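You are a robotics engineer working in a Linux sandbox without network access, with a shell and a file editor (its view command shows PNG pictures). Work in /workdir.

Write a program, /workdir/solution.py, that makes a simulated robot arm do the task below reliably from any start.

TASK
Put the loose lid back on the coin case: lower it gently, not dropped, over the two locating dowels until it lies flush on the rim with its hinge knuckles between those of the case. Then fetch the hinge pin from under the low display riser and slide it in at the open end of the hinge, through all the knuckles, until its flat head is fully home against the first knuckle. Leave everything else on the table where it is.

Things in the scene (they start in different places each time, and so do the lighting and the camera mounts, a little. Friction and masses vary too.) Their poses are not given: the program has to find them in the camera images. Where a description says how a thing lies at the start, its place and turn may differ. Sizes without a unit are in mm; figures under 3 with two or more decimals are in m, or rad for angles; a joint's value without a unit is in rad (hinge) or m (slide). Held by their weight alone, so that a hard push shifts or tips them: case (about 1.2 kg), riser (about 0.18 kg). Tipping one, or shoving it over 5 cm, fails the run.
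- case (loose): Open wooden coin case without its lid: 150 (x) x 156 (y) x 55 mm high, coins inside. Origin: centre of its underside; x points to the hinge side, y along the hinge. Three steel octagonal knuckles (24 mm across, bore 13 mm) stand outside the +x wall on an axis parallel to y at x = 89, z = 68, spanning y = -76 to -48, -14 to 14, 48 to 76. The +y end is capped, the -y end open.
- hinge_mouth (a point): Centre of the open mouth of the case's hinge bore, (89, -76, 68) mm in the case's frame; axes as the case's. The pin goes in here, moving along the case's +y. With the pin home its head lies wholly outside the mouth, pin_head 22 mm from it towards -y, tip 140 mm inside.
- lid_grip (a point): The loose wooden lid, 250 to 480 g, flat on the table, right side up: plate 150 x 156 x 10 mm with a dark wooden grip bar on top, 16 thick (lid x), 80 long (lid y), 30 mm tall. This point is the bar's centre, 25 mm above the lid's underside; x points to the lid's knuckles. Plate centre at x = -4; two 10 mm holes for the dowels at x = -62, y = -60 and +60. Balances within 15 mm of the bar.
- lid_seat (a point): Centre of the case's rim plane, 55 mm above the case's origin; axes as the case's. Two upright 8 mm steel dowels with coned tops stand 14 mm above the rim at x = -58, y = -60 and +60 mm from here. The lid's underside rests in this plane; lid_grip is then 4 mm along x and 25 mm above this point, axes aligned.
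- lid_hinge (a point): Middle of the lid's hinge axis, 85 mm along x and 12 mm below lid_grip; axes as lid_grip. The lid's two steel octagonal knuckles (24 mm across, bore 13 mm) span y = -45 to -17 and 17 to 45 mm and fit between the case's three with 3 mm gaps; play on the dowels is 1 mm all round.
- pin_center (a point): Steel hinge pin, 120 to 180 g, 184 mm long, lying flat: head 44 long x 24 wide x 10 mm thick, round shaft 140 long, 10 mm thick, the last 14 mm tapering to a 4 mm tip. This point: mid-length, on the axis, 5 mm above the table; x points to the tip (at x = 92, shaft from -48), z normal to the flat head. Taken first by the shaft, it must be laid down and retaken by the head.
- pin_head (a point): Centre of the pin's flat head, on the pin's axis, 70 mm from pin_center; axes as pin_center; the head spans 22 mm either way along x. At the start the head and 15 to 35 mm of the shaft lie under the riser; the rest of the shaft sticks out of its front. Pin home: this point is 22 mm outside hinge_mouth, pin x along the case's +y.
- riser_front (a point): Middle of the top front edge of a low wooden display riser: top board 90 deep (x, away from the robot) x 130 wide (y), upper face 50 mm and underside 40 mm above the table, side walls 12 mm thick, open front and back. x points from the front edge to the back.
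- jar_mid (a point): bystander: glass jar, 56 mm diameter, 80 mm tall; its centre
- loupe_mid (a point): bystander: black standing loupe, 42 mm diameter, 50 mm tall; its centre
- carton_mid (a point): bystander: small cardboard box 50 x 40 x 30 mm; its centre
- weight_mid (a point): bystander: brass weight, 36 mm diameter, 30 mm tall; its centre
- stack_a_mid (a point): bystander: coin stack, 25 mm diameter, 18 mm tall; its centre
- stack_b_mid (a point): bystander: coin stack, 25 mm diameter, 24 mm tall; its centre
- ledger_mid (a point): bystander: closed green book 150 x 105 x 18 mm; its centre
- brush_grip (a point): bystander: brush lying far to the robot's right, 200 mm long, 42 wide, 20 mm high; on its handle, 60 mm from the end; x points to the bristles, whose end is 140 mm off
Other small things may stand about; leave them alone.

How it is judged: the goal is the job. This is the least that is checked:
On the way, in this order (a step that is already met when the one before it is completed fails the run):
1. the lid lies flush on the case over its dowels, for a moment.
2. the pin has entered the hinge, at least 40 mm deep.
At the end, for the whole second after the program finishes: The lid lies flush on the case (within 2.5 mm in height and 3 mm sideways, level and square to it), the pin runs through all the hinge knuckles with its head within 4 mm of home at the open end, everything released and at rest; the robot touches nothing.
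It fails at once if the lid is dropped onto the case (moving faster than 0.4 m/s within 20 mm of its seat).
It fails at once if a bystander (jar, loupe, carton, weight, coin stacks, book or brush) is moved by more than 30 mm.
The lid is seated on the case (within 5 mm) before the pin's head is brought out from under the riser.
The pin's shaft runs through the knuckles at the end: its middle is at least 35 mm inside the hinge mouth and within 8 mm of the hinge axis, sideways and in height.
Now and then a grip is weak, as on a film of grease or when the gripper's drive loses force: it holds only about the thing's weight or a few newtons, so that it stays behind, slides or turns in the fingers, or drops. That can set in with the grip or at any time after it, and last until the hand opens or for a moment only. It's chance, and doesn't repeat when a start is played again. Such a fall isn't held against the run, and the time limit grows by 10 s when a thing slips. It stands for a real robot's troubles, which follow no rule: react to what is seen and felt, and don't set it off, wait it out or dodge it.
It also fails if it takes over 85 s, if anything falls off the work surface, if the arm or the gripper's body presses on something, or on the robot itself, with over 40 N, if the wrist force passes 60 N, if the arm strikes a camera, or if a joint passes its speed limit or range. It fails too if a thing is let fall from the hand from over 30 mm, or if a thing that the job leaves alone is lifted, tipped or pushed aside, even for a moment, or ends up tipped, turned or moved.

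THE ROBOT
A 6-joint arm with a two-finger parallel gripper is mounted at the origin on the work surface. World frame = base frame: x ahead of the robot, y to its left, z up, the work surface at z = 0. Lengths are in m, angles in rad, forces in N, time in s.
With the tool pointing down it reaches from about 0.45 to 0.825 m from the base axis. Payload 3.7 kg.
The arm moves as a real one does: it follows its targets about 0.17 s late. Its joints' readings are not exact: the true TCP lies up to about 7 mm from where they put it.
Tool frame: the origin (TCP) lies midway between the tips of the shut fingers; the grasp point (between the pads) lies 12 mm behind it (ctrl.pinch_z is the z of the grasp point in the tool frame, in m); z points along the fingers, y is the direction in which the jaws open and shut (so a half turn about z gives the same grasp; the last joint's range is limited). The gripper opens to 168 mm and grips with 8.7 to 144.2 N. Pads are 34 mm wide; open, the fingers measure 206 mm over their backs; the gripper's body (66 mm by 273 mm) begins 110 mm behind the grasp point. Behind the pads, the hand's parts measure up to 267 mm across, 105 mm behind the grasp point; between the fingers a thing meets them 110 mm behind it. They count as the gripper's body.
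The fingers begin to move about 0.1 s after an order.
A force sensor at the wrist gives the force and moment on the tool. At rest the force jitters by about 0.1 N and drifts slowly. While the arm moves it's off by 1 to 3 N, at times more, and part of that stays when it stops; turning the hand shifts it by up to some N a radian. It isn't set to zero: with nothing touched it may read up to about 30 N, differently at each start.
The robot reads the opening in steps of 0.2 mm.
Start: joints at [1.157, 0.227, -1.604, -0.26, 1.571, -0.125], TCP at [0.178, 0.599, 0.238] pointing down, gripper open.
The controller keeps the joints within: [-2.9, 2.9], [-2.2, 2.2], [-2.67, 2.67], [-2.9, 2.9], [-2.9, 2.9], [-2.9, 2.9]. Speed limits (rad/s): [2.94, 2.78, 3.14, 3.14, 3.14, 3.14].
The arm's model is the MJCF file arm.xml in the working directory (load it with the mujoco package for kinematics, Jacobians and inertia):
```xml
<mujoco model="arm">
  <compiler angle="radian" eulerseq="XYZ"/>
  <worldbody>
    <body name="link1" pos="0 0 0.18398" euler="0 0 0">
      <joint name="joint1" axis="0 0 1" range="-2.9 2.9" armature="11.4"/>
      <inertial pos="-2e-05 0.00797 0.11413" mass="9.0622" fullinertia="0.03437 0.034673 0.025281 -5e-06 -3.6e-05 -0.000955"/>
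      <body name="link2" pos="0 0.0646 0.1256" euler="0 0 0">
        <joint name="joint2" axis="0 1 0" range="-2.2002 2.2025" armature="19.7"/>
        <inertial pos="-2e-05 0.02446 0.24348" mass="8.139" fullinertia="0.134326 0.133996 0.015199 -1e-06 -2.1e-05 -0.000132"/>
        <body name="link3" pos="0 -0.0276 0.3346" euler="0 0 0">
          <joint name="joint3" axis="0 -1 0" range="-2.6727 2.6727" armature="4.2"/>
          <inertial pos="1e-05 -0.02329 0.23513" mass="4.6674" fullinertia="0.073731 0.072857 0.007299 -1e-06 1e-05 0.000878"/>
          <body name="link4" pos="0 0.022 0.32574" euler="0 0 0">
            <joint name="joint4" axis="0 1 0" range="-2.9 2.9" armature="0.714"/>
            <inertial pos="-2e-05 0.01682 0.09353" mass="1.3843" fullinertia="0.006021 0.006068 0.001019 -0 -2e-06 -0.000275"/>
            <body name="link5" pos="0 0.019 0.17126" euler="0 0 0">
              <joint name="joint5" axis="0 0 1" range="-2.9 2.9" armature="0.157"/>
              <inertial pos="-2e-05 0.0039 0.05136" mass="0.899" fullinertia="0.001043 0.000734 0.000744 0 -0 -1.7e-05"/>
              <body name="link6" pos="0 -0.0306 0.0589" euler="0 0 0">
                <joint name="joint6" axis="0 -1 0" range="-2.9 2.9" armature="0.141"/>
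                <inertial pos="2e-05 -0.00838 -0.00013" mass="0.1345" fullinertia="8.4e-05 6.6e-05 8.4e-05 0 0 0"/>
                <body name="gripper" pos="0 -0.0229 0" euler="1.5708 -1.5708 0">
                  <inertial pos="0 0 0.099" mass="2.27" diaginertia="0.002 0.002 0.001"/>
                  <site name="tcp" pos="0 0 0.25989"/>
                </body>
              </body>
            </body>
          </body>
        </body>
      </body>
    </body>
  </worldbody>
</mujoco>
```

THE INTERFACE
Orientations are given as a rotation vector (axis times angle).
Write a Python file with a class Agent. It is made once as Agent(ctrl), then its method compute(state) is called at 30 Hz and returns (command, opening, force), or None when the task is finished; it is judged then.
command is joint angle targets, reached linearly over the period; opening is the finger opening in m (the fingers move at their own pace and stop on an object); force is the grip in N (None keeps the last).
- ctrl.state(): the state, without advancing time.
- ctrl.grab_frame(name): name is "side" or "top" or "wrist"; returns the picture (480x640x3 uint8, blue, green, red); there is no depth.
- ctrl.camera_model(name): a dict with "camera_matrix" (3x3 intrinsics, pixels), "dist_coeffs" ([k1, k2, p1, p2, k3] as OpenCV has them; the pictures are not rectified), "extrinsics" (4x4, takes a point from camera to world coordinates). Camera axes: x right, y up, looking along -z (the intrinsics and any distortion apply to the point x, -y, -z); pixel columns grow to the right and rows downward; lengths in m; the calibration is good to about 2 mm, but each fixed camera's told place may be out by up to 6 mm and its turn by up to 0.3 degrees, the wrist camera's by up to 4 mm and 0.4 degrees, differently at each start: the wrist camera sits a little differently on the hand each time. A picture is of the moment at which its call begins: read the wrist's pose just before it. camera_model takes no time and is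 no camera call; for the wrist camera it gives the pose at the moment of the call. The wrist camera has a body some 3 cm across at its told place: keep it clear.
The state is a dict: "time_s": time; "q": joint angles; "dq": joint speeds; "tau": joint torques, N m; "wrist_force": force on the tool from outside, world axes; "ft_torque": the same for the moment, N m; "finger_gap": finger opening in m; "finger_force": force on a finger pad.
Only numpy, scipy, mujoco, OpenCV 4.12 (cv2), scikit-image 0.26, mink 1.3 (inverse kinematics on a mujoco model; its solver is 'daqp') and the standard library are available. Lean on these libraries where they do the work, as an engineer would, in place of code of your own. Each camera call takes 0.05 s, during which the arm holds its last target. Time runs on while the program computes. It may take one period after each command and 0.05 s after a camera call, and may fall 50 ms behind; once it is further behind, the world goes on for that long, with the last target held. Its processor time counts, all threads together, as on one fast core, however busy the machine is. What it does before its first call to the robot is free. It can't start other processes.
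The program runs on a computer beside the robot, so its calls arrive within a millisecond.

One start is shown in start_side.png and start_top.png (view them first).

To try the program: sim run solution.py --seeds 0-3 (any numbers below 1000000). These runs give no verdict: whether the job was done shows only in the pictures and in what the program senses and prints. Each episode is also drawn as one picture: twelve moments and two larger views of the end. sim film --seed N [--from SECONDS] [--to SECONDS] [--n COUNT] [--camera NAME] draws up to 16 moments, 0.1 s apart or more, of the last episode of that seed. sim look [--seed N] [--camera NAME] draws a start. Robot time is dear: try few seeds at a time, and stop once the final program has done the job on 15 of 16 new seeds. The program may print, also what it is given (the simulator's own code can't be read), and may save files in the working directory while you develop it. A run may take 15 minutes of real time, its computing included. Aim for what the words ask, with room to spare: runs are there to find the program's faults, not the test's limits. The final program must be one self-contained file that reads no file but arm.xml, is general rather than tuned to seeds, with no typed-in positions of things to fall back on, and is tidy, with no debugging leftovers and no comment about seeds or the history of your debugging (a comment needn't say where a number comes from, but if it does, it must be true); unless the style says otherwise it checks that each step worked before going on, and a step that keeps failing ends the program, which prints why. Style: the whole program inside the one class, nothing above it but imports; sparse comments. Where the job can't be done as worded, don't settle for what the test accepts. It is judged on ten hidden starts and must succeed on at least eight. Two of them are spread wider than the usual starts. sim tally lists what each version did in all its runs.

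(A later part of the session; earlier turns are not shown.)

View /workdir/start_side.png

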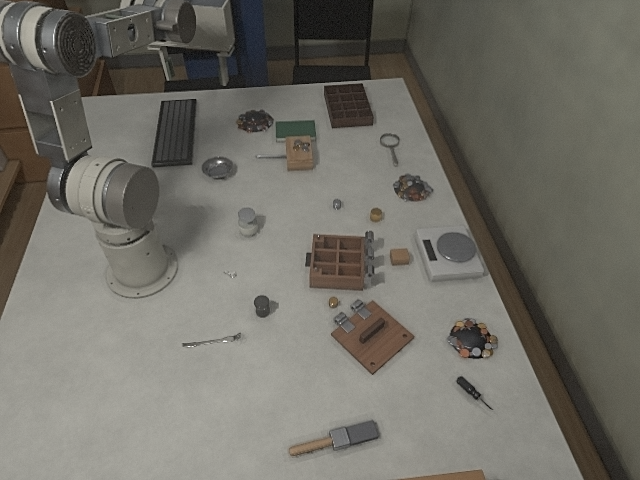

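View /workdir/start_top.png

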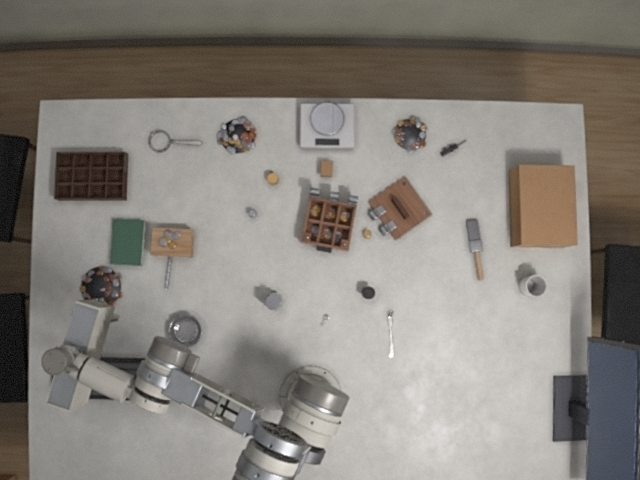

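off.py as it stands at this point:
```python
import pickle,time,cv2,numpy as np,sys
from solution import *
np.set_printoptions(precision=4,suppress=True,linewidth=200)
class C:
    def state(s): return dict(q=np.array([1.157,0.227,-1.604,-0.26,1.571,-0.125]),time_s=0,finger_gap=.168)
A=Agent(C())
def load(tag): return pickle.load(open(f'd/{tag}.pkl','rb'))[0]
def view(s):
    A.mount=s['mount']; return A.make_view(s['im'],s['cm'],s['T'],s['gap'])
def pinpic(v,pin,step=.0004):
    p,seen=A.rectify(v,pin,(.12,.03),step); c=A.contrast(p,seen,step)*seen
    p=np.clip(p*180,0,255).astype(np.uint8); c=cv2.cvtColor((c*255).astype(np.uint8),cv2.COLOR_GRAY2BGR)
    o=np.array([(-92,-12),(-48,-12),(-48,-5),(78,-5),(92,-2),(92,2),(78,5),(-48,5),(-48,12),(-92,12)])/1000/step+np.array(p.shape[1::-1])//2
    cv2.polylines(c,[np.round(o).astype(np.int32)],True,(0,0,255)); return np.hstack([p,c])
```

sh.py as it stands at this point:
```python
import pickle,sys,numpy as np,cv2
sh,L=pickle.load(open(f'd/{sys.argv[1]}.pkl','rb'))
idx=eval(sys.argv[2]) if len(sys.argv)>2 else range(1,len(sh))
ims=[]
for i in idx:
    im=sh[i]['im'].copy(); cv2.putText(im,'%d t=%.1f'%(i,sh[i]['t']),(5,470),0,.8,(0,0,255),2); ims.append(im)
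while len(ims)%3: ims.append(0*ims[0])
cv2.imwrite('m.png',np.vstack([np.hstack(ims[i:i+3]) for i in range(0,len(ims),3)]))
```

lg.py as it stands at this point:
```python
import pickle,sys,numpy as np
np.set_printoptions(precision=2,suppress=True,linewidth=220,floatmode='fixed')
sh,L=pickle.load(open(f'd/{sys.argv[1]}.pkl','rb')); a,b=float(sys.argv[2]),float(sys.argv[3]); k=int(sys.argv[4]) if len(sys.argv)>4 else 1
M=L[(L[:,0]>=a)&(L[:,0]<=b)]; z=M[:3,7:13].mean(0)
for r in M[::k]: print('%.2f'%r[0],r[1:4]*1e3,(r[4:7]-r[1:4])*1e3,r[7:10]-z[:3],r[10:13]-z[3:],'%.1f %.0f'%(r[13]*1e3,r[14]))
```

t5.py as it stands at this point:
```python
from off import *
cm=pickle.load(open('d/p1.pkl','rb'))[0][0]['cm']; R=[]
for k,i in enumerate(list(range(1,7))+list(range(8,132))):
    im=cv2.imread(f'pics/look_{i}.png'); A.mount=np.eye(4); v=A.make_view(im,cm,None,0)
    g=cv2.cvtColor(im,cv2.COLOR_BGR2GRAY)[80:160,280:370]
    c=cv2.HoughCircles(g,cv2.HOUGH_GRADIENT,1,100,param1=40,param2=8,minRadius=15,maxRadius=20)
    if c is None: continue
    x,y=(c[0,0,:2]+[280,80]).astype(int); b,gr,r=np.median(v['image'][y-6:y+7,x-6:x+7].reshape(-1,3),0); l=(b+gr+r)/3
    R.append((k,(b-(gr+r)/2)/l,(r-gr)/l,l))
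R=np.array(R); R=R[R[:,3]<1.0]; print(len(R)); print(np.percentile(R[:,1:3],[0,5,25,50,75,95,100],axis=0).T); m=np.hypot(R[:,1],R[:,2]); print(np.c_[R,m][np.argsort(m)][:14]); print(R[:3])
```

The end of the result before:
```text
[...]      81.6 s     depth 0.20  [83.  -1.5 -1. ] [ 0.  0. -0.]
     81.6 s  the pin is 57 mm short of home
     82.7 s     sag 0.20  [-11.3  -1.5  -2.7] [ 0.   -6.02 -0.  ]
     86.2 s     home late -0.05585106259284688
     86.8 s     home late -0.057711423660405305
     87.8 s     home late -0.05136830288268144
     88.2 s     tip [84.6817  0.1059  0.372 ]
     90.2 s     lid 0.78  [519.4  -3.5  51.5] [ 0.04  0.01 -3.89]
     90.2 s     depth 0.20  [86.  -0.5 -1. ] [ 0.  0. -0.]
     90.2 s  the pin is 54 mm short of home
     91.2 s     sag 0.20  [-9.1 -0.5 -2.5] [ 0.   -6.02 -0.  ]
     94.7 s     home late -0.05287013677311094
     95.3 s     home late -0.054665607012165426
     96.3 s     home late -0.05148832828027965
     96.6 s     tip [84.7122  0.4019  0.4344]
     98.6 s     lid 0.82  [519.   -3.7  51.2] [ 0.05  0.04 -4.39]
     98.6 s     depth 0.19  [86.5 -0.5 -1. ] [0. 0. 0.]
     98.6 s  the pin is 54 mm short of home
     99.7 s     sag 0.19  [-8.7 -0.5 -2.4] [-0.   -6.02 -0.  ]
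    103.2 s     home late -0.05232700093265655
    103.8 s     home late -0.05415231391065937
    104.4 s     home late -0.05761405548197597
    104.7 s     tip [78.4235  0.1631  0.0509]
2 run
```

```bash
cd /workdir && sim film --seed 38 --from 51 --to 62 --n 12 --camera side; python - <<'EOF'
from off import *
for tag in ('6812','4279'):
    print([(i,round(s['t'],1)) for i,s in enumerate(load(tag))])
EOF
```

```text
picture: /workdir/pics/part_1_38.png
[(0, 0.0), (1, 3.3), (2, 5.1), (3, 6.9), (4, 11.7), (5, 12.9), (6, 16.9), (7, 19.3), (8, 20.5), (9, 24.1), (10, 25.3), (11, 26.8), (12, 32.3), (13, 33.4), (14, 35.3), (15, 36.5), (16, 41.6), (17, 45.7), (18, 47.9), (19, 53.6), (20, 60.8), (21, 65.1), (22, 65.9), (23, 77.4)]
[(0, 0.0), (1, 3.0), (2, 4.8), (3, 7.9), (4, 12.8), (5, 14.0), (6, 17.1), (7, 22.5), (8, 23.6), (9, 25.7), (10, 26.9), (11, 32.4), (12, 34.8), (13, 39.7), (14, 44.0), (15, 45.3), (16, 54.6), (17, 55.7), (18, 63.5), (19, 64.6), (20, 72.2), (21, 73.3), (22, 80.9), (23, 81.6), (24, 82.7), (25, 90.2), (26, 91.2), (27, 98.6), (28, 99.7)]
```

View /workdir/pics/part_1_38.png

```bash
cd /workdir && python sh.py 6812 "[16,19,23]" && cp m.png m1.png && python sh.py 4279 "[16,17,18,19,24,26]" && python -c "
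import cv2,numpy as np; cv2.imwrite('m.png',np.vstack([cv2.imread('m1.png'),cv2.imread('m.png')]))"; python lg.py 4279 57.5 60.5 3; python lg.py 4279 35.3 36.6 1
```

View /workdir/m.png

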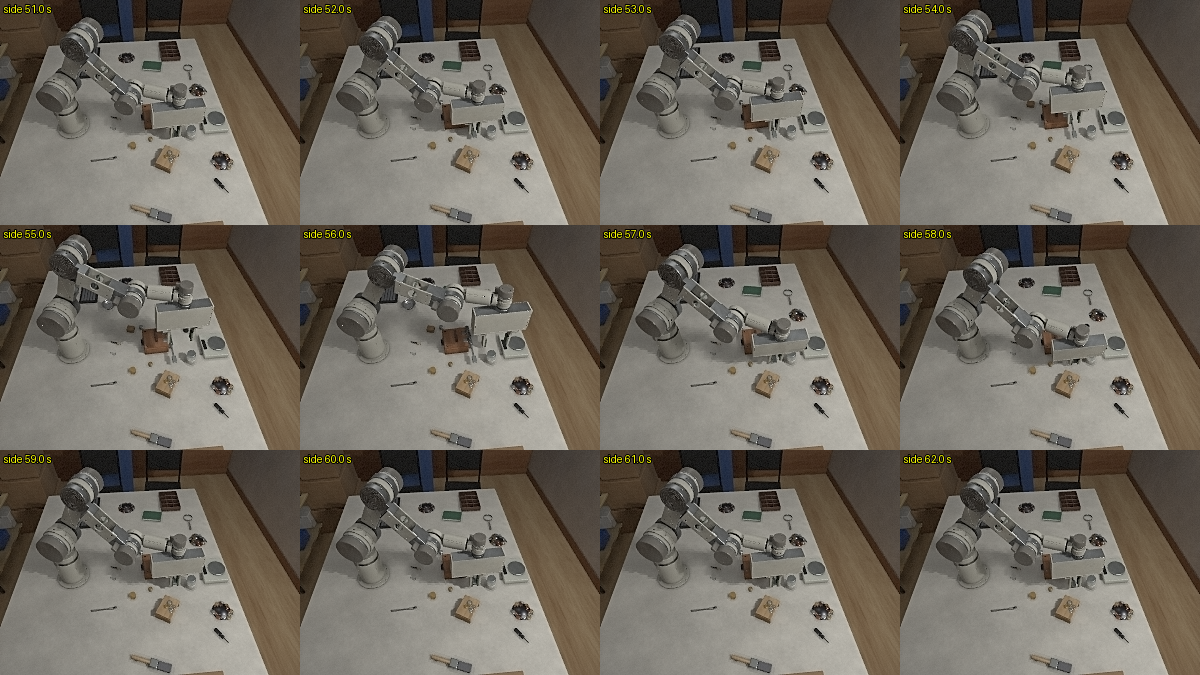

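```text
57.52 [ 616.66 -170.62   31.99] [-0.78  0.87  1.80] [-0.04  0.11  0.01] [-0.01  0.01  0.00] 42.1 0
57.62 [ 616.66 -170.62   31.99] [-0.45  0.70 -0.08] [-0.08  0.02  0.41] [-0.00 -0.00 -0.01] 42.1 0
57.72 [ 616.66 -170.62   31.99] [0.19 0.43 0.25] [-0.07 -0.07  1.24] [ 0.02 -0.00 -0.01] 42.1 0
57.82 [ 616.66 -170.62   31.99] [0.33 0.24 0.36] [-0.35  0.12  1.25] [ 0.01  0.00 -0.01] 42.1 0
57.92 [ 616.66 -170.62   31.99] [0.24 0.10 0.31] [-0.34  0.02  0.71] [ 0.01  0.00 -0.02] 40.1 0
58.02 [ 616.66 -170.62   31.99] [0.16 0.04 0.26] [ 0.99 -0.36  0.29] [-0.08 -0.39 -0.12] 27.6 1
58.12 [ 616.66 -170.62   31.99] [0.32 0.00 0.37] [1.52 0.34 1.16] [ 0.01 -0.39 -0.30] 23.9 30
58.22 [ 616.66 -170.54   32.24] [ 0.33 -0.08  0.13] [ 2.58 -0.19  1.11] [-0.05 -0.65 -0.48] 23.9 22
58.32 [ 616.67 -170.07   33.67] [ 0.30 -0.54 -1.32] [ 1.59 -0.19  0.96] [-0.07 -0.42 -0.29] 23.9 10
58.42 [ 616.70 -169.10   36.64] [-0.17 -1.80 -4.47] [ 1.74 -0.08  0.72] [ 0.19 -0.43 -0.29] 24.1 10
58.52 [ 616.74 -167.70   40.88] [-0.79 -3.45 -7.55] [ 1.82 -1.62 -0.28] [-0.28 -0.42 -0.27] 24.1 10
58.62 [ 616.78 -166.13   45.68] [-0.69 -3.86 -9.00] [ 1.63 -0.55 -0.16] [-0.12 -0.38 -0.23] 24.1 10
58.72 [ 616.83 -164.64   50.19] [-0.32 -3.17 -8.82] [ 0.89  0.38 -0.39] [ 0.12 -0.31 -0.15] 23.9 10
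58.82 [ 616.86 -163.51   53.64] [-0.01 -2.05 -7.29] [ 2.31 -0.31  0.57] [ 0.27 -0.20 -0.08] 23.7 30
58.92 [ 616.88 -162.87   55.58] [ 0.28 -0.66 -4.72] [ 1.39 -0.71  1.24] [ 0.48 -0.15 -0.05] 23.7 30
59.02 [ 616.88 -162.69   56.13] [ 0.55  0.50 -1.91] [1.74 0.17 0.54] [ 0.42 -0.42 -0.12] 23.7 30
59.12 [ 616.88 -162.69   56.14] [ 0.42  0.65 -0.40] [ 2.01 -1.33 -1.30] [ 0.36 -0.42 -0.07] 23.7 30
59.22 [ 616.88 -162.69   56.14] [ 0.07  0.52 -0.36] [ 1.89  0.15 -0.02] [ 0.91 -0.34 -0.06] 23.7 30
59.32 [ 616.88 -162.69   56.14] [-0.10  0.27 -0.45] [ 1.31  1.52 -0.03] [ 1.28 -0.16 -0.00] 23.7 30
59.42 [ 616.85 -161.37   56.19] [-0.14 -1.23 -0.50] [0.63 1.96 0.41] [ 1.45 -0.03  0.04] 23.7 30
59.52 [ 616.79 -158.78   56.25] [-0.15 -3.87 -0.51] [ 1.04 -0.00  0.12] [ 1.02 -0.15 -0.01] 23.7 30
59.62 [ 616.93 -162.65   56.25] [-0.42  0.39 -0.16] [ 1.79 -2.79 -1.58] [ 0.11 -0.34 -0.00] 23.7 30
59.72 [ 616.97 -163.89   56.25] [-0.40  1.91 -0.03] [ 1.41 -1.08 -1.69] [ 0.53 -0.16  0.05] 23.7 30
59.82 [ 617.04 -165.96   56.25] [-0.47  3.93 -0.06] [ 0.75  1.23 -2.47] [ 1.05 -0.06  0.01] 23.7 30
59.92 [ 617.07 -166.62   56.25] [-0.37  3.60 -0.10] [-0.79  3.24 -2.00] [1.56 0.38 0.14] 23.7 30
60.02 [ 616.83 -166.32   56.02] [-0.00  1.41  0.05] [-1.32  2.75 -1.68] [1.59 0.55 0.20] 23.7 30
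60.12 [ 616.58 -166.03   55.87] [0.19 0.20 0.04] [-1.36  3.26 -0.93] [1.72 0.48 0.17] 23.7 30
60.22 [ 616.37 -165.13   55.78] [ 0.37 -0.77  0.10] [-1.05  3.56 -0.56] [1.73 0.46 0.16] 23.7 30
60.32 [ 616.15 -164.38   55.69] [ 0.67 -1.55  0.24] [-1.47  3.53 -0.64] [1.74 0.59 0.23] 23.7 30
60.42 [ 615.97 -163.01   55.65] [ 0.65 -2.90  0.12] [0.20 0.18 0.88] [0.97 0.06 0.06] 23.7 30
35.30 [ 428.70 -271.36   57.91] [ 1.41 -1.37 26.41] [-0.44 -0.60  0.27] [-0.02 -0.00  0.01] 8.1 100
35.33 [ 428.70 -271.36   57.76] [ 0.65 -0.70 19.09] [0.23 0.59 0.37] [0.01 0.00 0.01] 8.1 100
35.37 [ 428.70 -271.36   57.76] [-0.19  0.03 12.37] [ 0.21  0.01 -0.64] [ 0.01  0.00 -0.02] 8.1 100
35.40 [ 428.70 -271.36   57.76] [-0.99  0.73  6.79] [ 0.30 -0.06 -1.13] [ 0.01  0.02 -0.00] 8.1 100
35.43 [ 428.70 -271.36   57.76] [-1.62  1.28  2.60] [ 0.68  0.40 -0.95] [ 0.03  0.05 -0.01] 8.1 100
35.47 [ 428.80 -271.44   57.31] [-2.05  1.65  0.32] [-0.33  0.15 -1.75] [ 0.02  0.08 -0.00] 8.1 100
35.50 [ 428.90 -271.52   56.42] [-2.10  1.69 -0.09] [-0.11 -0.02 -0.92] [ 0.04  0.07 -0.01] 8.1 100
35.53 [ 428.97 -271.58   55.09] [-1.77  1.39  1.12] [-0.01  0.27 -0.53] [ 0.02  0.06 -0.01] 8.1 100
35.57 [ 428.97 -271.58   53.31] [-1.08  0.79  3.54] [-0.68  0.49  1.91] [0.01 0.04 0.00] 8.1 100
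35.60 [ 428.97 -271.58   51.09] [-0.31  0.11  6.57] [0.38 0.08 2.28] [-0.02  0.02  0.01] 8.1 100
35.63 [ 428.97 -271.58   48.42] [ 0.43 -0.53  9.93] [0.38 0.44 2.54] [-0.00  0.02  0.00] 8.1 100
35.67 [ 428.97 -271.58   45.31] [ 1.09 -1.11 13.39] [0.28 0.62 3.28] [-0.01  0.00  0.02] 8.1 100
35.70 [ 428.97 -271.58   41.98] [ 1.59 -1.55 16.47] [0.55 0.64 4.13] [-0.02  0.02  0.04] 8.1 100
35.73 [ 428.97 -271.58   38.65] [ 1.89 -1.81 18.80] [0.45 0.41 3.89] [-0.03  0.02  0.02] 8.1 100
35.77 [ 428.97 -271.58   35.31] [ 1.99 -1.88 20.32] [0.66 0.43 3.60] [-0.04  0.03  0.01] 8.1 100
35.80 [ 428.97 -271.58   31.98] [ 1.92 -1.77 21.08] [ 0.96 -0.18  3.11] [-0.01  0.01  0.01] 8.1 100
35.83 [ 428.97 -271.58   28.65] [ 1.67 -1.54 21.21] [0.26 0.16 2.39] [0.01 0.02 0.02] 8.1 100
35.87 [ 428.97 -271.58   25.40] [ 1.32 -1.22 20.85] [0.47 0.42 1.71] [0.01 0.03 0.01] 8.1 100
35.90 [ 428.97 -271.58   22.54] [ 0.96 -0.90 19.96] [0.25 1.51 1.85] [0.04 0.04 0.00] 8.1 100
35.93 [ 428.97 -271.58   20.01] [ 0.67 -0.64 18.75] [0.16 0.66 0.82] [ 0.01  0.04 -0.01] 8.1 100
35.97 [ 428.97 -271.58   17.77] [ 0.45 -0.45 17.34] [0.39 0.21 1.16] [0.02 0.05 0.01] 8.1 100
36.00 [ 428.97 -271.58   15.80] [ 0.27 -0.30 15.79] [ 1.35 -0.36  1.68] [0.01 0.03 0.01] 8.1 100
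36.03 [ 428.97 -271.58   14.05] [ 0.11 -0.15 14.16] [0.95 0.23 1.26] [-0.01  0.03 -0.00] 8.1 100
36.07 [ 428.97 -271.58   12.51] [-0.01 -0.06 12.58] [1.03 0.78 5.15] [-0.13  0.09  0.01] 8.1 100
36.10 [ 428.97 -271.58   23.40] [ 0.06 -0.12 -1.00] [0.50 1.91 9.01] [-0.31  0.21 -0.01] 8.1 100
36.13 [ 428.97 -271.58   22.40] [ 0.26 -0.30 -2.27] [ 0.05  1.62 11.84] [-0.45  0.36 -0.04] 8.3 100
36.17 [ 428.97 -271.58   22.40] [ 0.39 -0.40 -4.25] [ 1.82  2.10 13.91] [-0.69  0.18 -0.03] 8.3 100
36.20 [ 428.97 -271.58   22.40] [-0.13  0.02 -5.78] [ 2.07  0.52 11.54] [-1.44 -0.07  0.19] 8.3 100
36.23 [ 428.97 -271.58   22.40] [-0.59  0.21 -5.87] [ 2.72 -0.99 12.47] [-1.73 -0.21  0.28] 8.3 101
36.27 [ 428.97 -271.58   22.40] [-0.65  0.08 -4.85] [ 1.31 -1.46 10.24] [-1.51  0.05  0.17] 8.3 100
36.30 [ 428.97 -271.58   22.40] [-0.51  0.07 -3.52] [-0.46  0.57  2.39] [-0.04  0.13  0.00] 10.2 0
36.33 [ 428.97 -271.58   22.40] [-0.20  0.05 -2.16] [0.94 0.91 3.07] [-0.03  0.06  0.00] 13.7 0
36.37 [ 428.97 -271.58   22.40] [ 0.14 -0.14 -0.95] [0.89 0.33 4.02] [-0.07  0.04  0.02] 17.8 0
36.40 [ 428.97 -271.58   22.40] [ 0.39 -0.34 -0.07] [0.60 0.16 4.28] [-0.09  0.02  0.00] 20.1 0
36.43 [ 428.97 -271.58   22.40] [ 0.49 -0.43  0.42] [0.53 0.56 4.00] [-0.08  0.02 -0.00] 21.2 0
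36.47 [ 428.97 -271.58   22.40] [ 0.47 -0.41  0.56] [0.59 0.42 3.73] [-0.07  0.04 -0.01] 21.8 0
36.50 [ 428.97 -271.58   22.40] [ 0.36 -0.31  0.48] [0.46 0.48 3.16] [-0.06  0.05 -0.01] 22.0 0
36.53 [ 428.97 -271.58   22.40] [ 0.25 -0.22  0.37] [0.40 0.66 3.17] [-0.06  0.03  0.00] 22.2 0
36.57 [ 428.97 -271.58   22.56] [ 0.18 -0.16  0.14] [0.59 0.41 3.26] [-0.06  0.04 -0.01] 22.2 0
36.60 [ 428.97 -271.58   23.50] [ 0.15 -0.13 -0.83] [0.39 0.15 3.44] [-0.07  0.04 -0.01] 22.2 0
```

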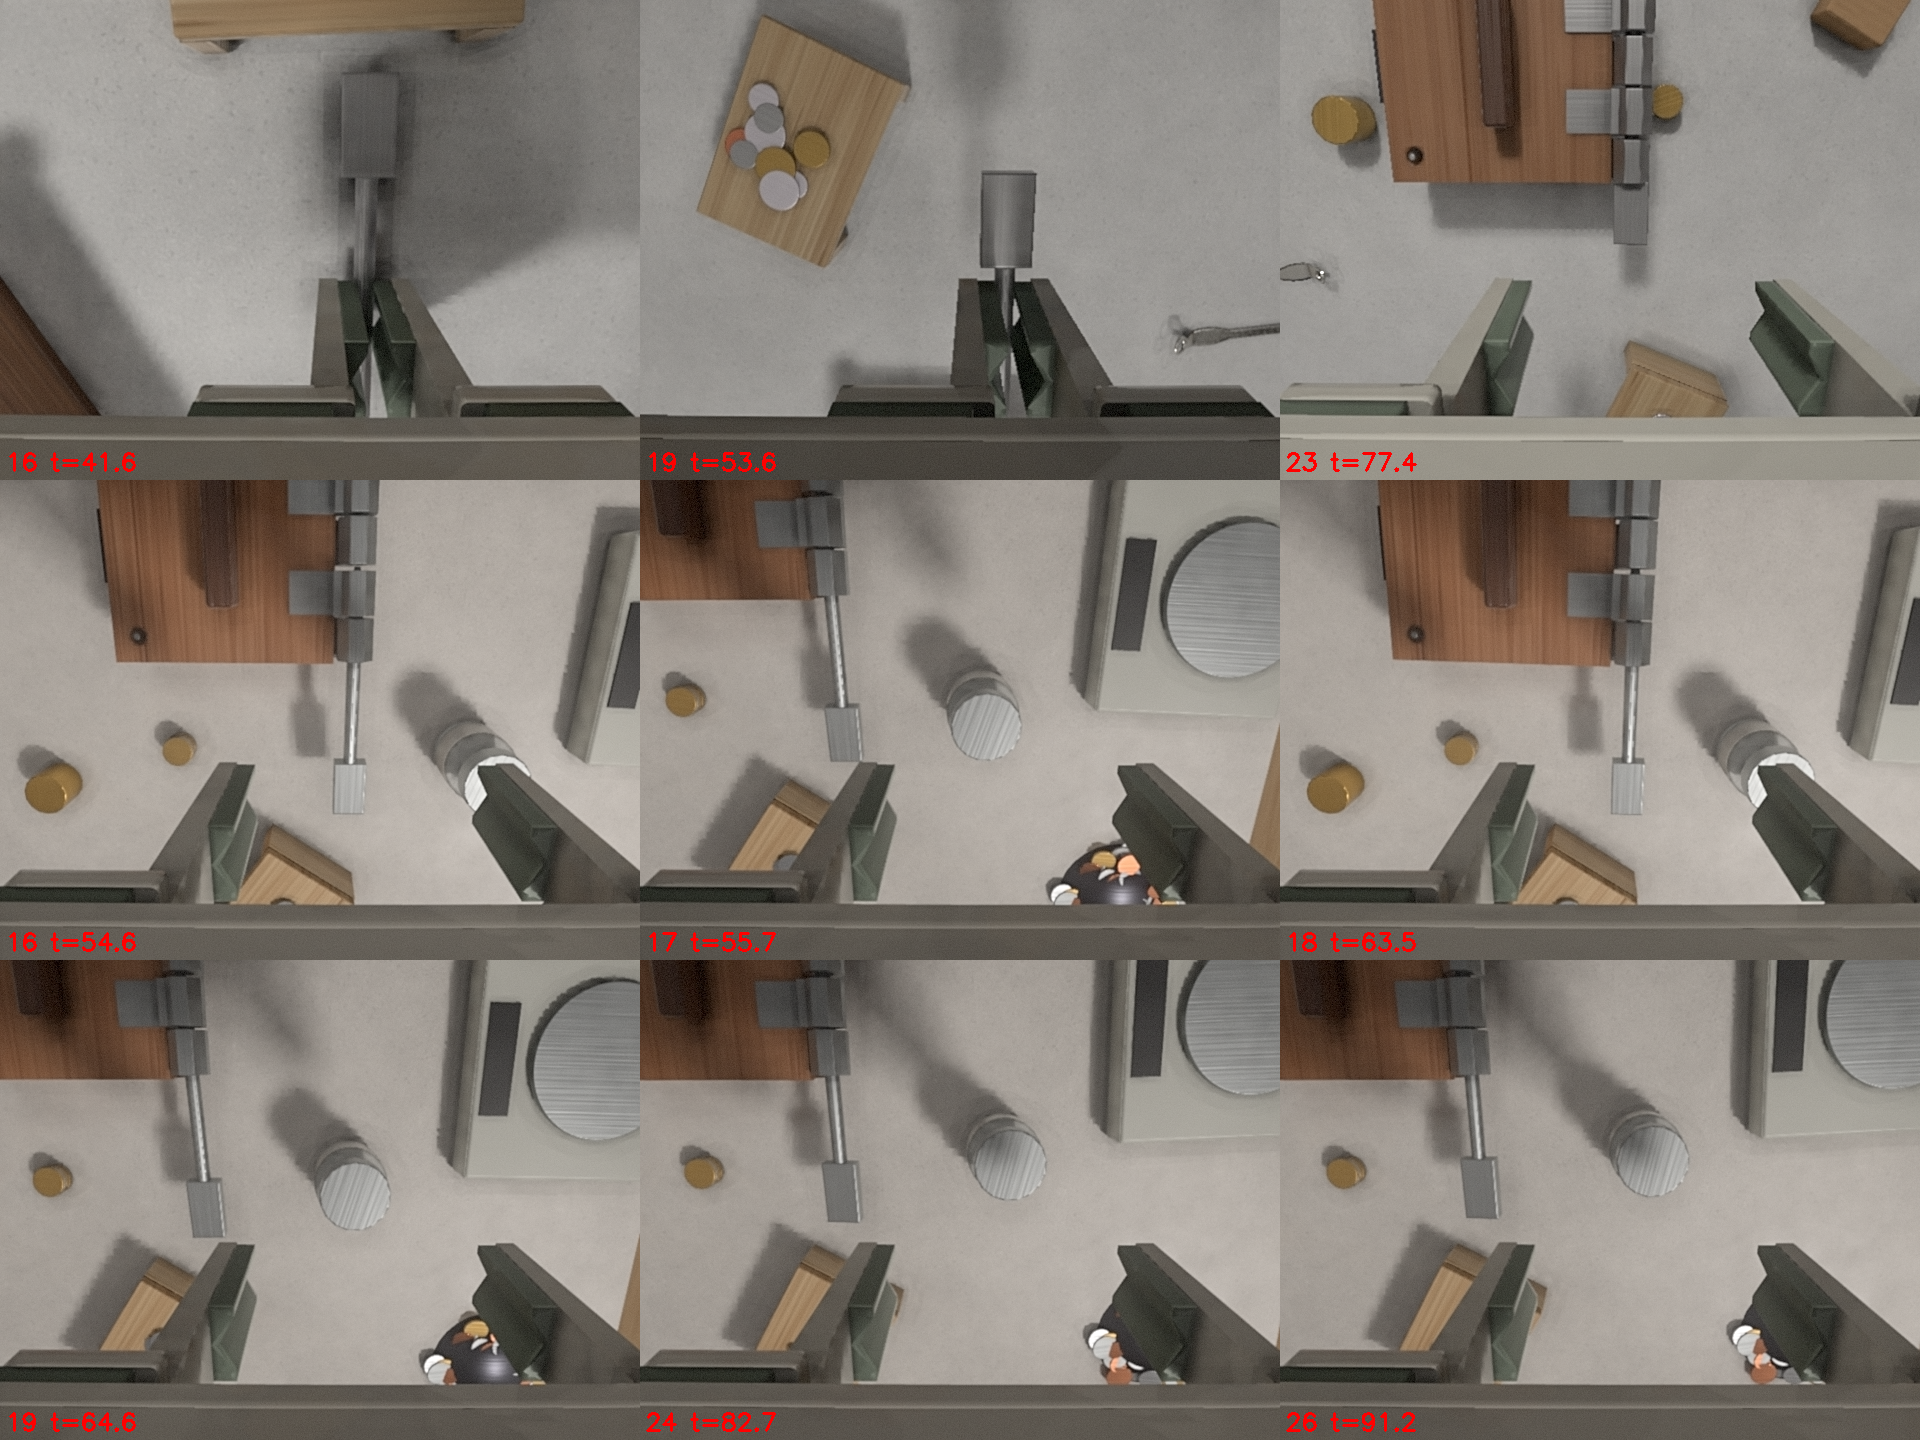

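```bash
cd /workdir && cat > dips.py <<'EOF'
import pickle,glob,sys,numpy as np
for f in sorted(glob.glob('d/[0-9]*.pkl')) if len(sys.argv)<2 else [f'd/{t}.pkl' for t in sys.argv[1:]]:
    L=pickle.load(open(f,'rb'))[1]; t,g,F=L[:,0],L[:,13],L[:,14]
    on=F>1; e=np.flatnonzero(np.diff(np.r_[0,on,0])); out=[]
    for a,b in zip(e[::2],e[1::2]):
        if b-a<10: continue
        m=np.median(F[a:b]); low=np.flatnonzero(F[a+3:b-2]<.8*m)+a+3
        out.append('[%.1f-%.1f g%.1f F%.0f%s]'%(t[a],t[b-1],np.median(g[a:b])*1e3,m,'' if not len(low) else ' DIP %.2f-%.2f n%d to %.0f g%.1f'%(t[low[0]],t[low[-1]],len(low),F[low].min(),g[low].max()*1e3)))
    if out: print(f[2:6],*out)
EOF
python dips.py; python lg.py 4279 30.3 33.5 2
```

```text
0282 [11.6-20.0 g15.8 F70] [31.9-40.2 g8.7 F100] [48.5-58.8 g23.4 F100]
1471 [11.6-22.6 g15.8 F70] [33.8-41.8 g8.7 F100] [50.2-60.8 g23.4 F100]
2537 [10.3-17.6 g15.8 F70] [27.0-30.4 g8.7 F100] [39.5-52.2 g23.2 F100 DIP 39.71-44.06 n21 to 15 g23.9]
4279 [12.7-20.8 g15.8 F70] [30.4-36.3 g8.1 F100 DIP 31.10-32.82 n51 to 28 g9.3] [42.9-51.1 g23.2 F100] [58.0-61.6 g23.7 F30 DIP 58.22-58.78 n18 to 10 g24.1] [66.9-70.3 g23.9 F30] [75.6-79.0 g23.7 F30] [85.0-88.2 g24.3 F30] [93.5-96.7 g24.1 F30] [102.0-103.2 g23.9 F30]
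5342 [11.1-17.9 g15.8 F70] [28.2-37.5 g8.7 F100] [43.6-43.9 g38.0 F4] [44.1-44.6 g23.4 F100] [59.2-59.5 g38.0 F4] [59.6-71.6 g23.4 F100]
6812 [11.6-14.0 g15.8 F70] [24.0-30.6 g15.8 F70] [39.7-43.6 g9.1 F59 DIP 41.72-43.55 n56 to 18 g9.5] [51.5-57.3 g8.7 F100] [64.0-75.5 g23.4 F100]
9815 [10.4-17.5 g15.8 F70] [28.6-32.1 g8.7 F100 DIP 30.50-32.00 n46 to 18 g9.5] [40.1-46.2 g8.7 F100] [52.8-62.6 g23.4 F100]
9850 [13.2-21.6 g15.8 F70] [30.8-34.2 g8.7 F100 DIP 32.64-34.14 n46 to 18 g9.5] [42.3-50.5 g8.7 F100] [57.1-66.5 g23.4 F100]
30.30 [ 482.52 -254.16   -1.95] [-0.17  0.06 -0.64] [-0.06  0.06 -0.07] [ 0.01 -0.00 -0.00] 22.4 0
30.37 [ 482.52 -254.16   -1.95] [-0.13  0.04 -0.40] [ 0.26 -0.12 -0.02] [-0.01  0.00  0.00] 12.5 0
30.43 [ 482.52 -254.16   -1.95] [-0.18  0.03 -0.31] [ 0.24  0.15 -0.98] [-0.01 -0.00  0.01] 8.7 100
30.50 [ 482.52 -254.16   -1.88] [-0.20  0.04 -0.36] [ 0.10 -0.15 -1.13] [-0.01  0.01  0.00] 8.7 100
30.57 [ 482.52 -254.16   -0.44] [-0.21  0.05 -1.79] [ 0.08 -0.00 -0.74] [-0.00  0.02 -0.00] 8.7 100
30.63 [ 482.52 -254.16    3.29] [-0.27  0.09 -5.48] [ 0.26  0.23 -1.32] [-0.01  0.01  0.00] 8.7 100
30.70 [ 482.52 -254.16    8.34] [ -0.58   0.31 -10.21] [ 0.88  0.28 -2.36] [ 0.04  0.05 -0.01] 8.7 100
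30.77 [ 482.52 -254.16   12.93] [ -1.04   0.65 -13.28] [ 0.39  0.17 -3.17] [ 0.06  0.07 -0.00] 8.7 100
30.83 [ 482.52 -254.16   15.53] [ -1.18   0.76 -12.34] [ 0.57  0.23 -2.07] [0.05 0.08 0.01] 8.7 100
30.90 [ 482.52 -254.16   16.05] [-0.82  0.49 -7.77] [-0.02  1.05 -1.35] [0.07 0.10 0.00] 8.7 100
30.97 [ 482.52 -254.16   16.05] [ 0.10 -0.17 -2.63] [ 0.18 -0.04 -0.64] [0.02 0.06 0.03] 8.7 100
31.03 [ 482.50 -254.16   16.05] [ 0.96 -0.77  0.70] [ 0.54 -0.82 -0.13] [0.01 0.01 0.03] 8.7 100
31.10 [ 481.86 -254.27   16.05] [ 1.57 -0.65  1.42] [ 0.26 -0.40 -0.35] [-0.03  0.04  0.02] 8.9 56
31.17 [ 479.74 -254.63   16.05] [3.21 0.06 0.89] [ 0.18  0.21 -1.39] [-0.00 -0.02  0.02] 9.3 29
31.23 [ 475.64 -255.32   16.05] [7.13 0.82 0.65] [ 0.49 -0.33 -0.44] [-0.08 -0.08 -0.02] 9.3 28
31.30 [ 469.40 -256.38   16.05] [12.03  2.04 -0.06] [ 1.49 -0.53 -0.54] [-0.02 -0.18  0.01] 9.3 28
31.37 [ 461.16 -257.77   16.05] [17.13  3.44 -0.90] [ 1.21 -0.10 -0.99] [ 0.01 -0.18  0.01] 9.3 28
31.43 [ 451.27 -259.45   16.05] [22.22  4.59 -1.27] [ 1.47  0.69 -0.77] [ 0.00 -0.19  0.02] 9.3 28
31.50 [ 440.26 -261.31   16.05] [26.78  5.35 -1.25] [ 1.46  0.62 -1.01] [-0.02 -0.19  0.05] 9.3 28
31.57 [ 428.74 -263.27   16.05] [30.08  5.81 -1.13] [ 1.99 -0.83 -2.25] [-0.02 -0.17  0.06] 9.3 28
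31.63 [ 417.39 -265.19   16.05] [31.68  5.98 -1.02] [ 1.53 -0.26 -0.36] [-0.01 -0.10  0.10] 9.3 28
31.70 [ 406.86 -266.97   16.05] [31.46  5.81 -0.89] [-1.02 -0.72  1.12] [-0.02 -0.05  0.13] 9.3 28
31.77 [ 397.74 -268.51   16.05] [29.44  5.31 -0.74] [-0.38 -0.70 -0.87] [-0.02 -0.00  0.16] 9.3 28
31.83 [ 390.47 -269.75   16.05] [25.82  4.53 -0.58] [ 0.27 -0.27 -2.59] [-0.06  0.05  0.22] 9.3 28
31.90 [ 385.30 -270.62   16.05] [20.95  3.55 -0.43] [-0.86  0.18 -0.62] [-0.04  0.09  0.23] 9.3 28
31.97 [ 382.23 -271.14   16.05] [15.37  2.47 -0.31] [-1.30  0.97 -0.01] [-0.05  0.12  0.24] 9.3 28
32.03 [ 380.94 -271.36   16.05] [ 9.78  1.42 -0.21] [-2.14 -0.35 -0.82] [-0.04  0.12  0.27] 9.3 28
32.10 [ 380.73 -271.40   16.05] [ 5.08  0.57 -0.16] [-1.03 -0.56 -0.58] [-0.06  0.15  0.30] 9.3 28
32.17 [ 380.73 -271.40   16.05] [ 2.11  0.05 -0.14] [-0.63 -0.23 -1.07] [-0.06  0.13  0.31] 9.3 28
32.23 [ 380.73 -271.40   16.05] [ 0.79 -0.14 -0.13] [ 0.03  0.48 -0.97] [-0.04  0.06  0.29] 9.3 28
32.30 [ 380.73 -271.40   16.05] [ 0.40 -0.04 -0.19] [ 0.58 -0.29 -1.12] [-0.07  0.02  0.29] 9.3 28
32.37 [ 380.73 -271.40   16.05] [ 0.26  0.10 -0.28] [ 0.38 -0.07 -1.17] [-0.07 -0.00  0.28] 9.3 28
32.48 [ 380.73 -271.40   16.60] [ 0.15  0.22 -0.87] [ 0.55 -0.27 -0.82] [-0.06 -0.01  0.30] 9.3 28
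32.55 [ 380.73 -271.40   19.91] [ 0.13  0.23 -4.11] [ 0.33 -0.06 -1.39] [-0.06  0.00  0.31] 9.3 28
32.62 [ 380.73 -271.40   27.33] [  0.19   0.18 -11.14] [ 0.66 -0.42 -1.04] [-0.08 -0.07  0.30] 9.3 28
32.68 [ 380.73 -271.40   38.91] [ -0.59   0.93 -21.97] [ 0.68 -0.04 -2.52] [-0.08 -0.05  0.31] 9.3 28
32.75 [ 380.73 -271.40   53.81] [ -1.98   2.23 -34.03] [ 0.24  0.58 -4.12] [-0.02  0.03  0.29] 9.3 28
32.82 [ 380.73 -271.40   70.52] [ -2.67   2.85 -43.67] [ 0.73 -0.49 -4.12] [-0.03  0.01  0.31] 9.1 28
32.88 [ 380.73 -271.40   87.23] [ -2.57   2.73 -48.85] [ 0.38  0.27 -5.29] [-0.02  0.10  0.31] 8.1 100
32.95 [ 380.73 -271.40  102.13] [ -1.81   1.97 -48.45] [ 0.03 -1.20 -2.88] [-0.03  0.10  0.32] 8.1 100
33.02 [ 380.73 -271.40  113.72] [ -0.73   0.88 -42.64] [-0.72 -0.01 -2.64] [-0.03  0.07  0.33] 8.1 100
33.08 [ 380.73 -271.40  121.13] [  0.34  -0.18 -32.66] [-0.29  1.14 -1.75] [-0.04  0.08  0.31] 8.1 100
33.15 [ 380.73 -271.40  124.45] [  1.13  -0.98 -20.67] [ 1.06 -0.35  0.05] [-0.02  0.07  0.31] 8.1 100
33.22 [ 380.73 -271.40  125.00] [ 1.55 -1.40 -9.61] [-0.21 -0.76  1.31] [-0.02  0.06  0.32] 8.1 100
33.28 [ 380.78 -271.40  125.00] [ 1.54 -1.43 -2.44] [-0.09 -0.43  1.55] [-0.02  0.07  0.32] 8.1 100
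33.35 [ 381.06 -271.41  125.00] [ 0.89 -1.05  0.50] [ 0.13 -0.19 -0.37] [-0.01  0.06  0.32] 8.1 100
33.42 [ 381.77 -271.44  125.00] [-0.57 -0.26  0.26] [-0.29  0.07 -2.01] [0.00 0.12 0.33] 8.1 100
33.48 [ 383.00 -271.49  125.00] [-2.41  0.41 -0.76] [ 0.00  0.12 -1.85] [0.02 0.13 0.32] 8.1 100
```

```bash
cd /workdir && cat > t5.py <<'EOF'
from off import *
S=load('4279')
for a,b in ((16,17),(18,19),(20,21),(23,24),(25,26),(27,28)):
    H=S[b]['known']['hinge']; va,vb=view(S[a]),view(S[b])
    for v in (va,vb): A.blank(v,H,(-0.002, 0.2), (-0.022, 0.18), (-0.06, 0.014))
    d=(np.linalg.inv(H)@S[b]['known']['pin'])[0,3]+.092
    print(a,'depth %.1f'%(d*1e3),(np.linalg.inv(H)@np.r_[va['eye'],1])[:3],(np.linalg.inv(H)@np.r_[vb['eye'],1])[:3])
    R=[]
    for sag in np.arange(0,.3,.02):
        for yaw in np.arange(-.05,.051,.01):
            T=H@A.pose((0,0,-.0015),yaw,(0,-sag,0))@A.pose((d-.092,0,0))
            m=[A.match_pin(v,T,(.016,.004),0,.0006) for v in (va,vb)]
            R.append((m[0][1]+m[1][1],sag,yaw,*[np.round((np.linalg.inv(T)@p)[:2,3]*1e3,1) for p,_ in m]))
    R.sort(key=lambda r:-r[0])
    for r in R[:3]: print('   %.3f sag %.2f yaw %.2f'%r[:3],*r[3:])
EOF
python t5.py
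```

```text
16 depth 70.5 [0.0489 0.0232 0.3234] [ 0.0083 -0.0857  0.3271]
   0.409 sag 0.12 yaw 0.00 [-9.  0.] [-8.4 -1.8]
   0.408 sag 0.12 yaw -0.01 [-9.  -0.6] [-8.4 -2.4]
   0.408 sag 0.08 yaw 0.00 [-6.6  0. ] [-7.2 -2.4]
18 depth 73.0 [0.0504 0.0221 0.3228] [ 0.0078 -0.0856  0.327 ]
   0.402 sag 0.08 yaw 0.02 [-6.6 -1.2] [-6.  -2.4]
   0.401 sag 0.10 yaw 0.01 [-7.8 -1.8] [-6.6 -3. ]
   0.400 sag 0.06 yaw 0.02 [-5.4 -1.2] [-5.4 -3. ]
20 depth 79.5 [0.0546 0.0228 0.3229] [ 0.0077 -0.0856  0.327 ]
   0.392 sag 0.04 yaw 0.00 [-4.2 -0.6] [-3.6 -2.4]
   0.390 sag 0.06 yaw 0.00 [-5.4 -1.2] [-4.2 -2.4]
   0.390 sag 0.08 yaw 0.00 [-6.  -1.2] [-4.8 -1.8]
23 depth 83.0 [0.0472 0.0239 0.3252] [ 0.0083 -0.0857  0.3268]
   0.441 sag 0.04 yaw 0.00 [-1.8 -1.2] [-0.6 -3. ]
   0.436 sag 0.06 yaw 0.00 [-2.4 -1.2] [-1.2 -2.4]
   0.433 sag 0.08 yaw -0.01 [-3.6 -2.4] [-1.8 -3. ]
25 depth 86.0 [0.0482 0.0232 0.3229] [ 0.008  -0.0856  0.3271]
   0.452 sag 0.06 yaw -0.01 [-3.  -1.2] [-1.8 -2.4]
   0.448 sag 0.04 yaw -0.01 [-1.8 -1.2] [-1.2 -3. ]
   0.443 sag 0.06 yaw 0.00 [-3.  -0.6] [-1.8 -1.8]
27 depth 86.5 [0.0482 0.0232 0.323 ] [ 0.0079 -0.0856  0.3271]
   0.438 sag 0.06 yaw -0.01 [-3.  -1.2] [-1.8 -2.4]
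   0.436 sag 0.04 yaw -0.01 [-1.8 -1.2] [-1.2 -3. ]
   0.432 sag 0.02 yaw -0.01 [-1.2 -1.2] [-0.6 -3. ]
```

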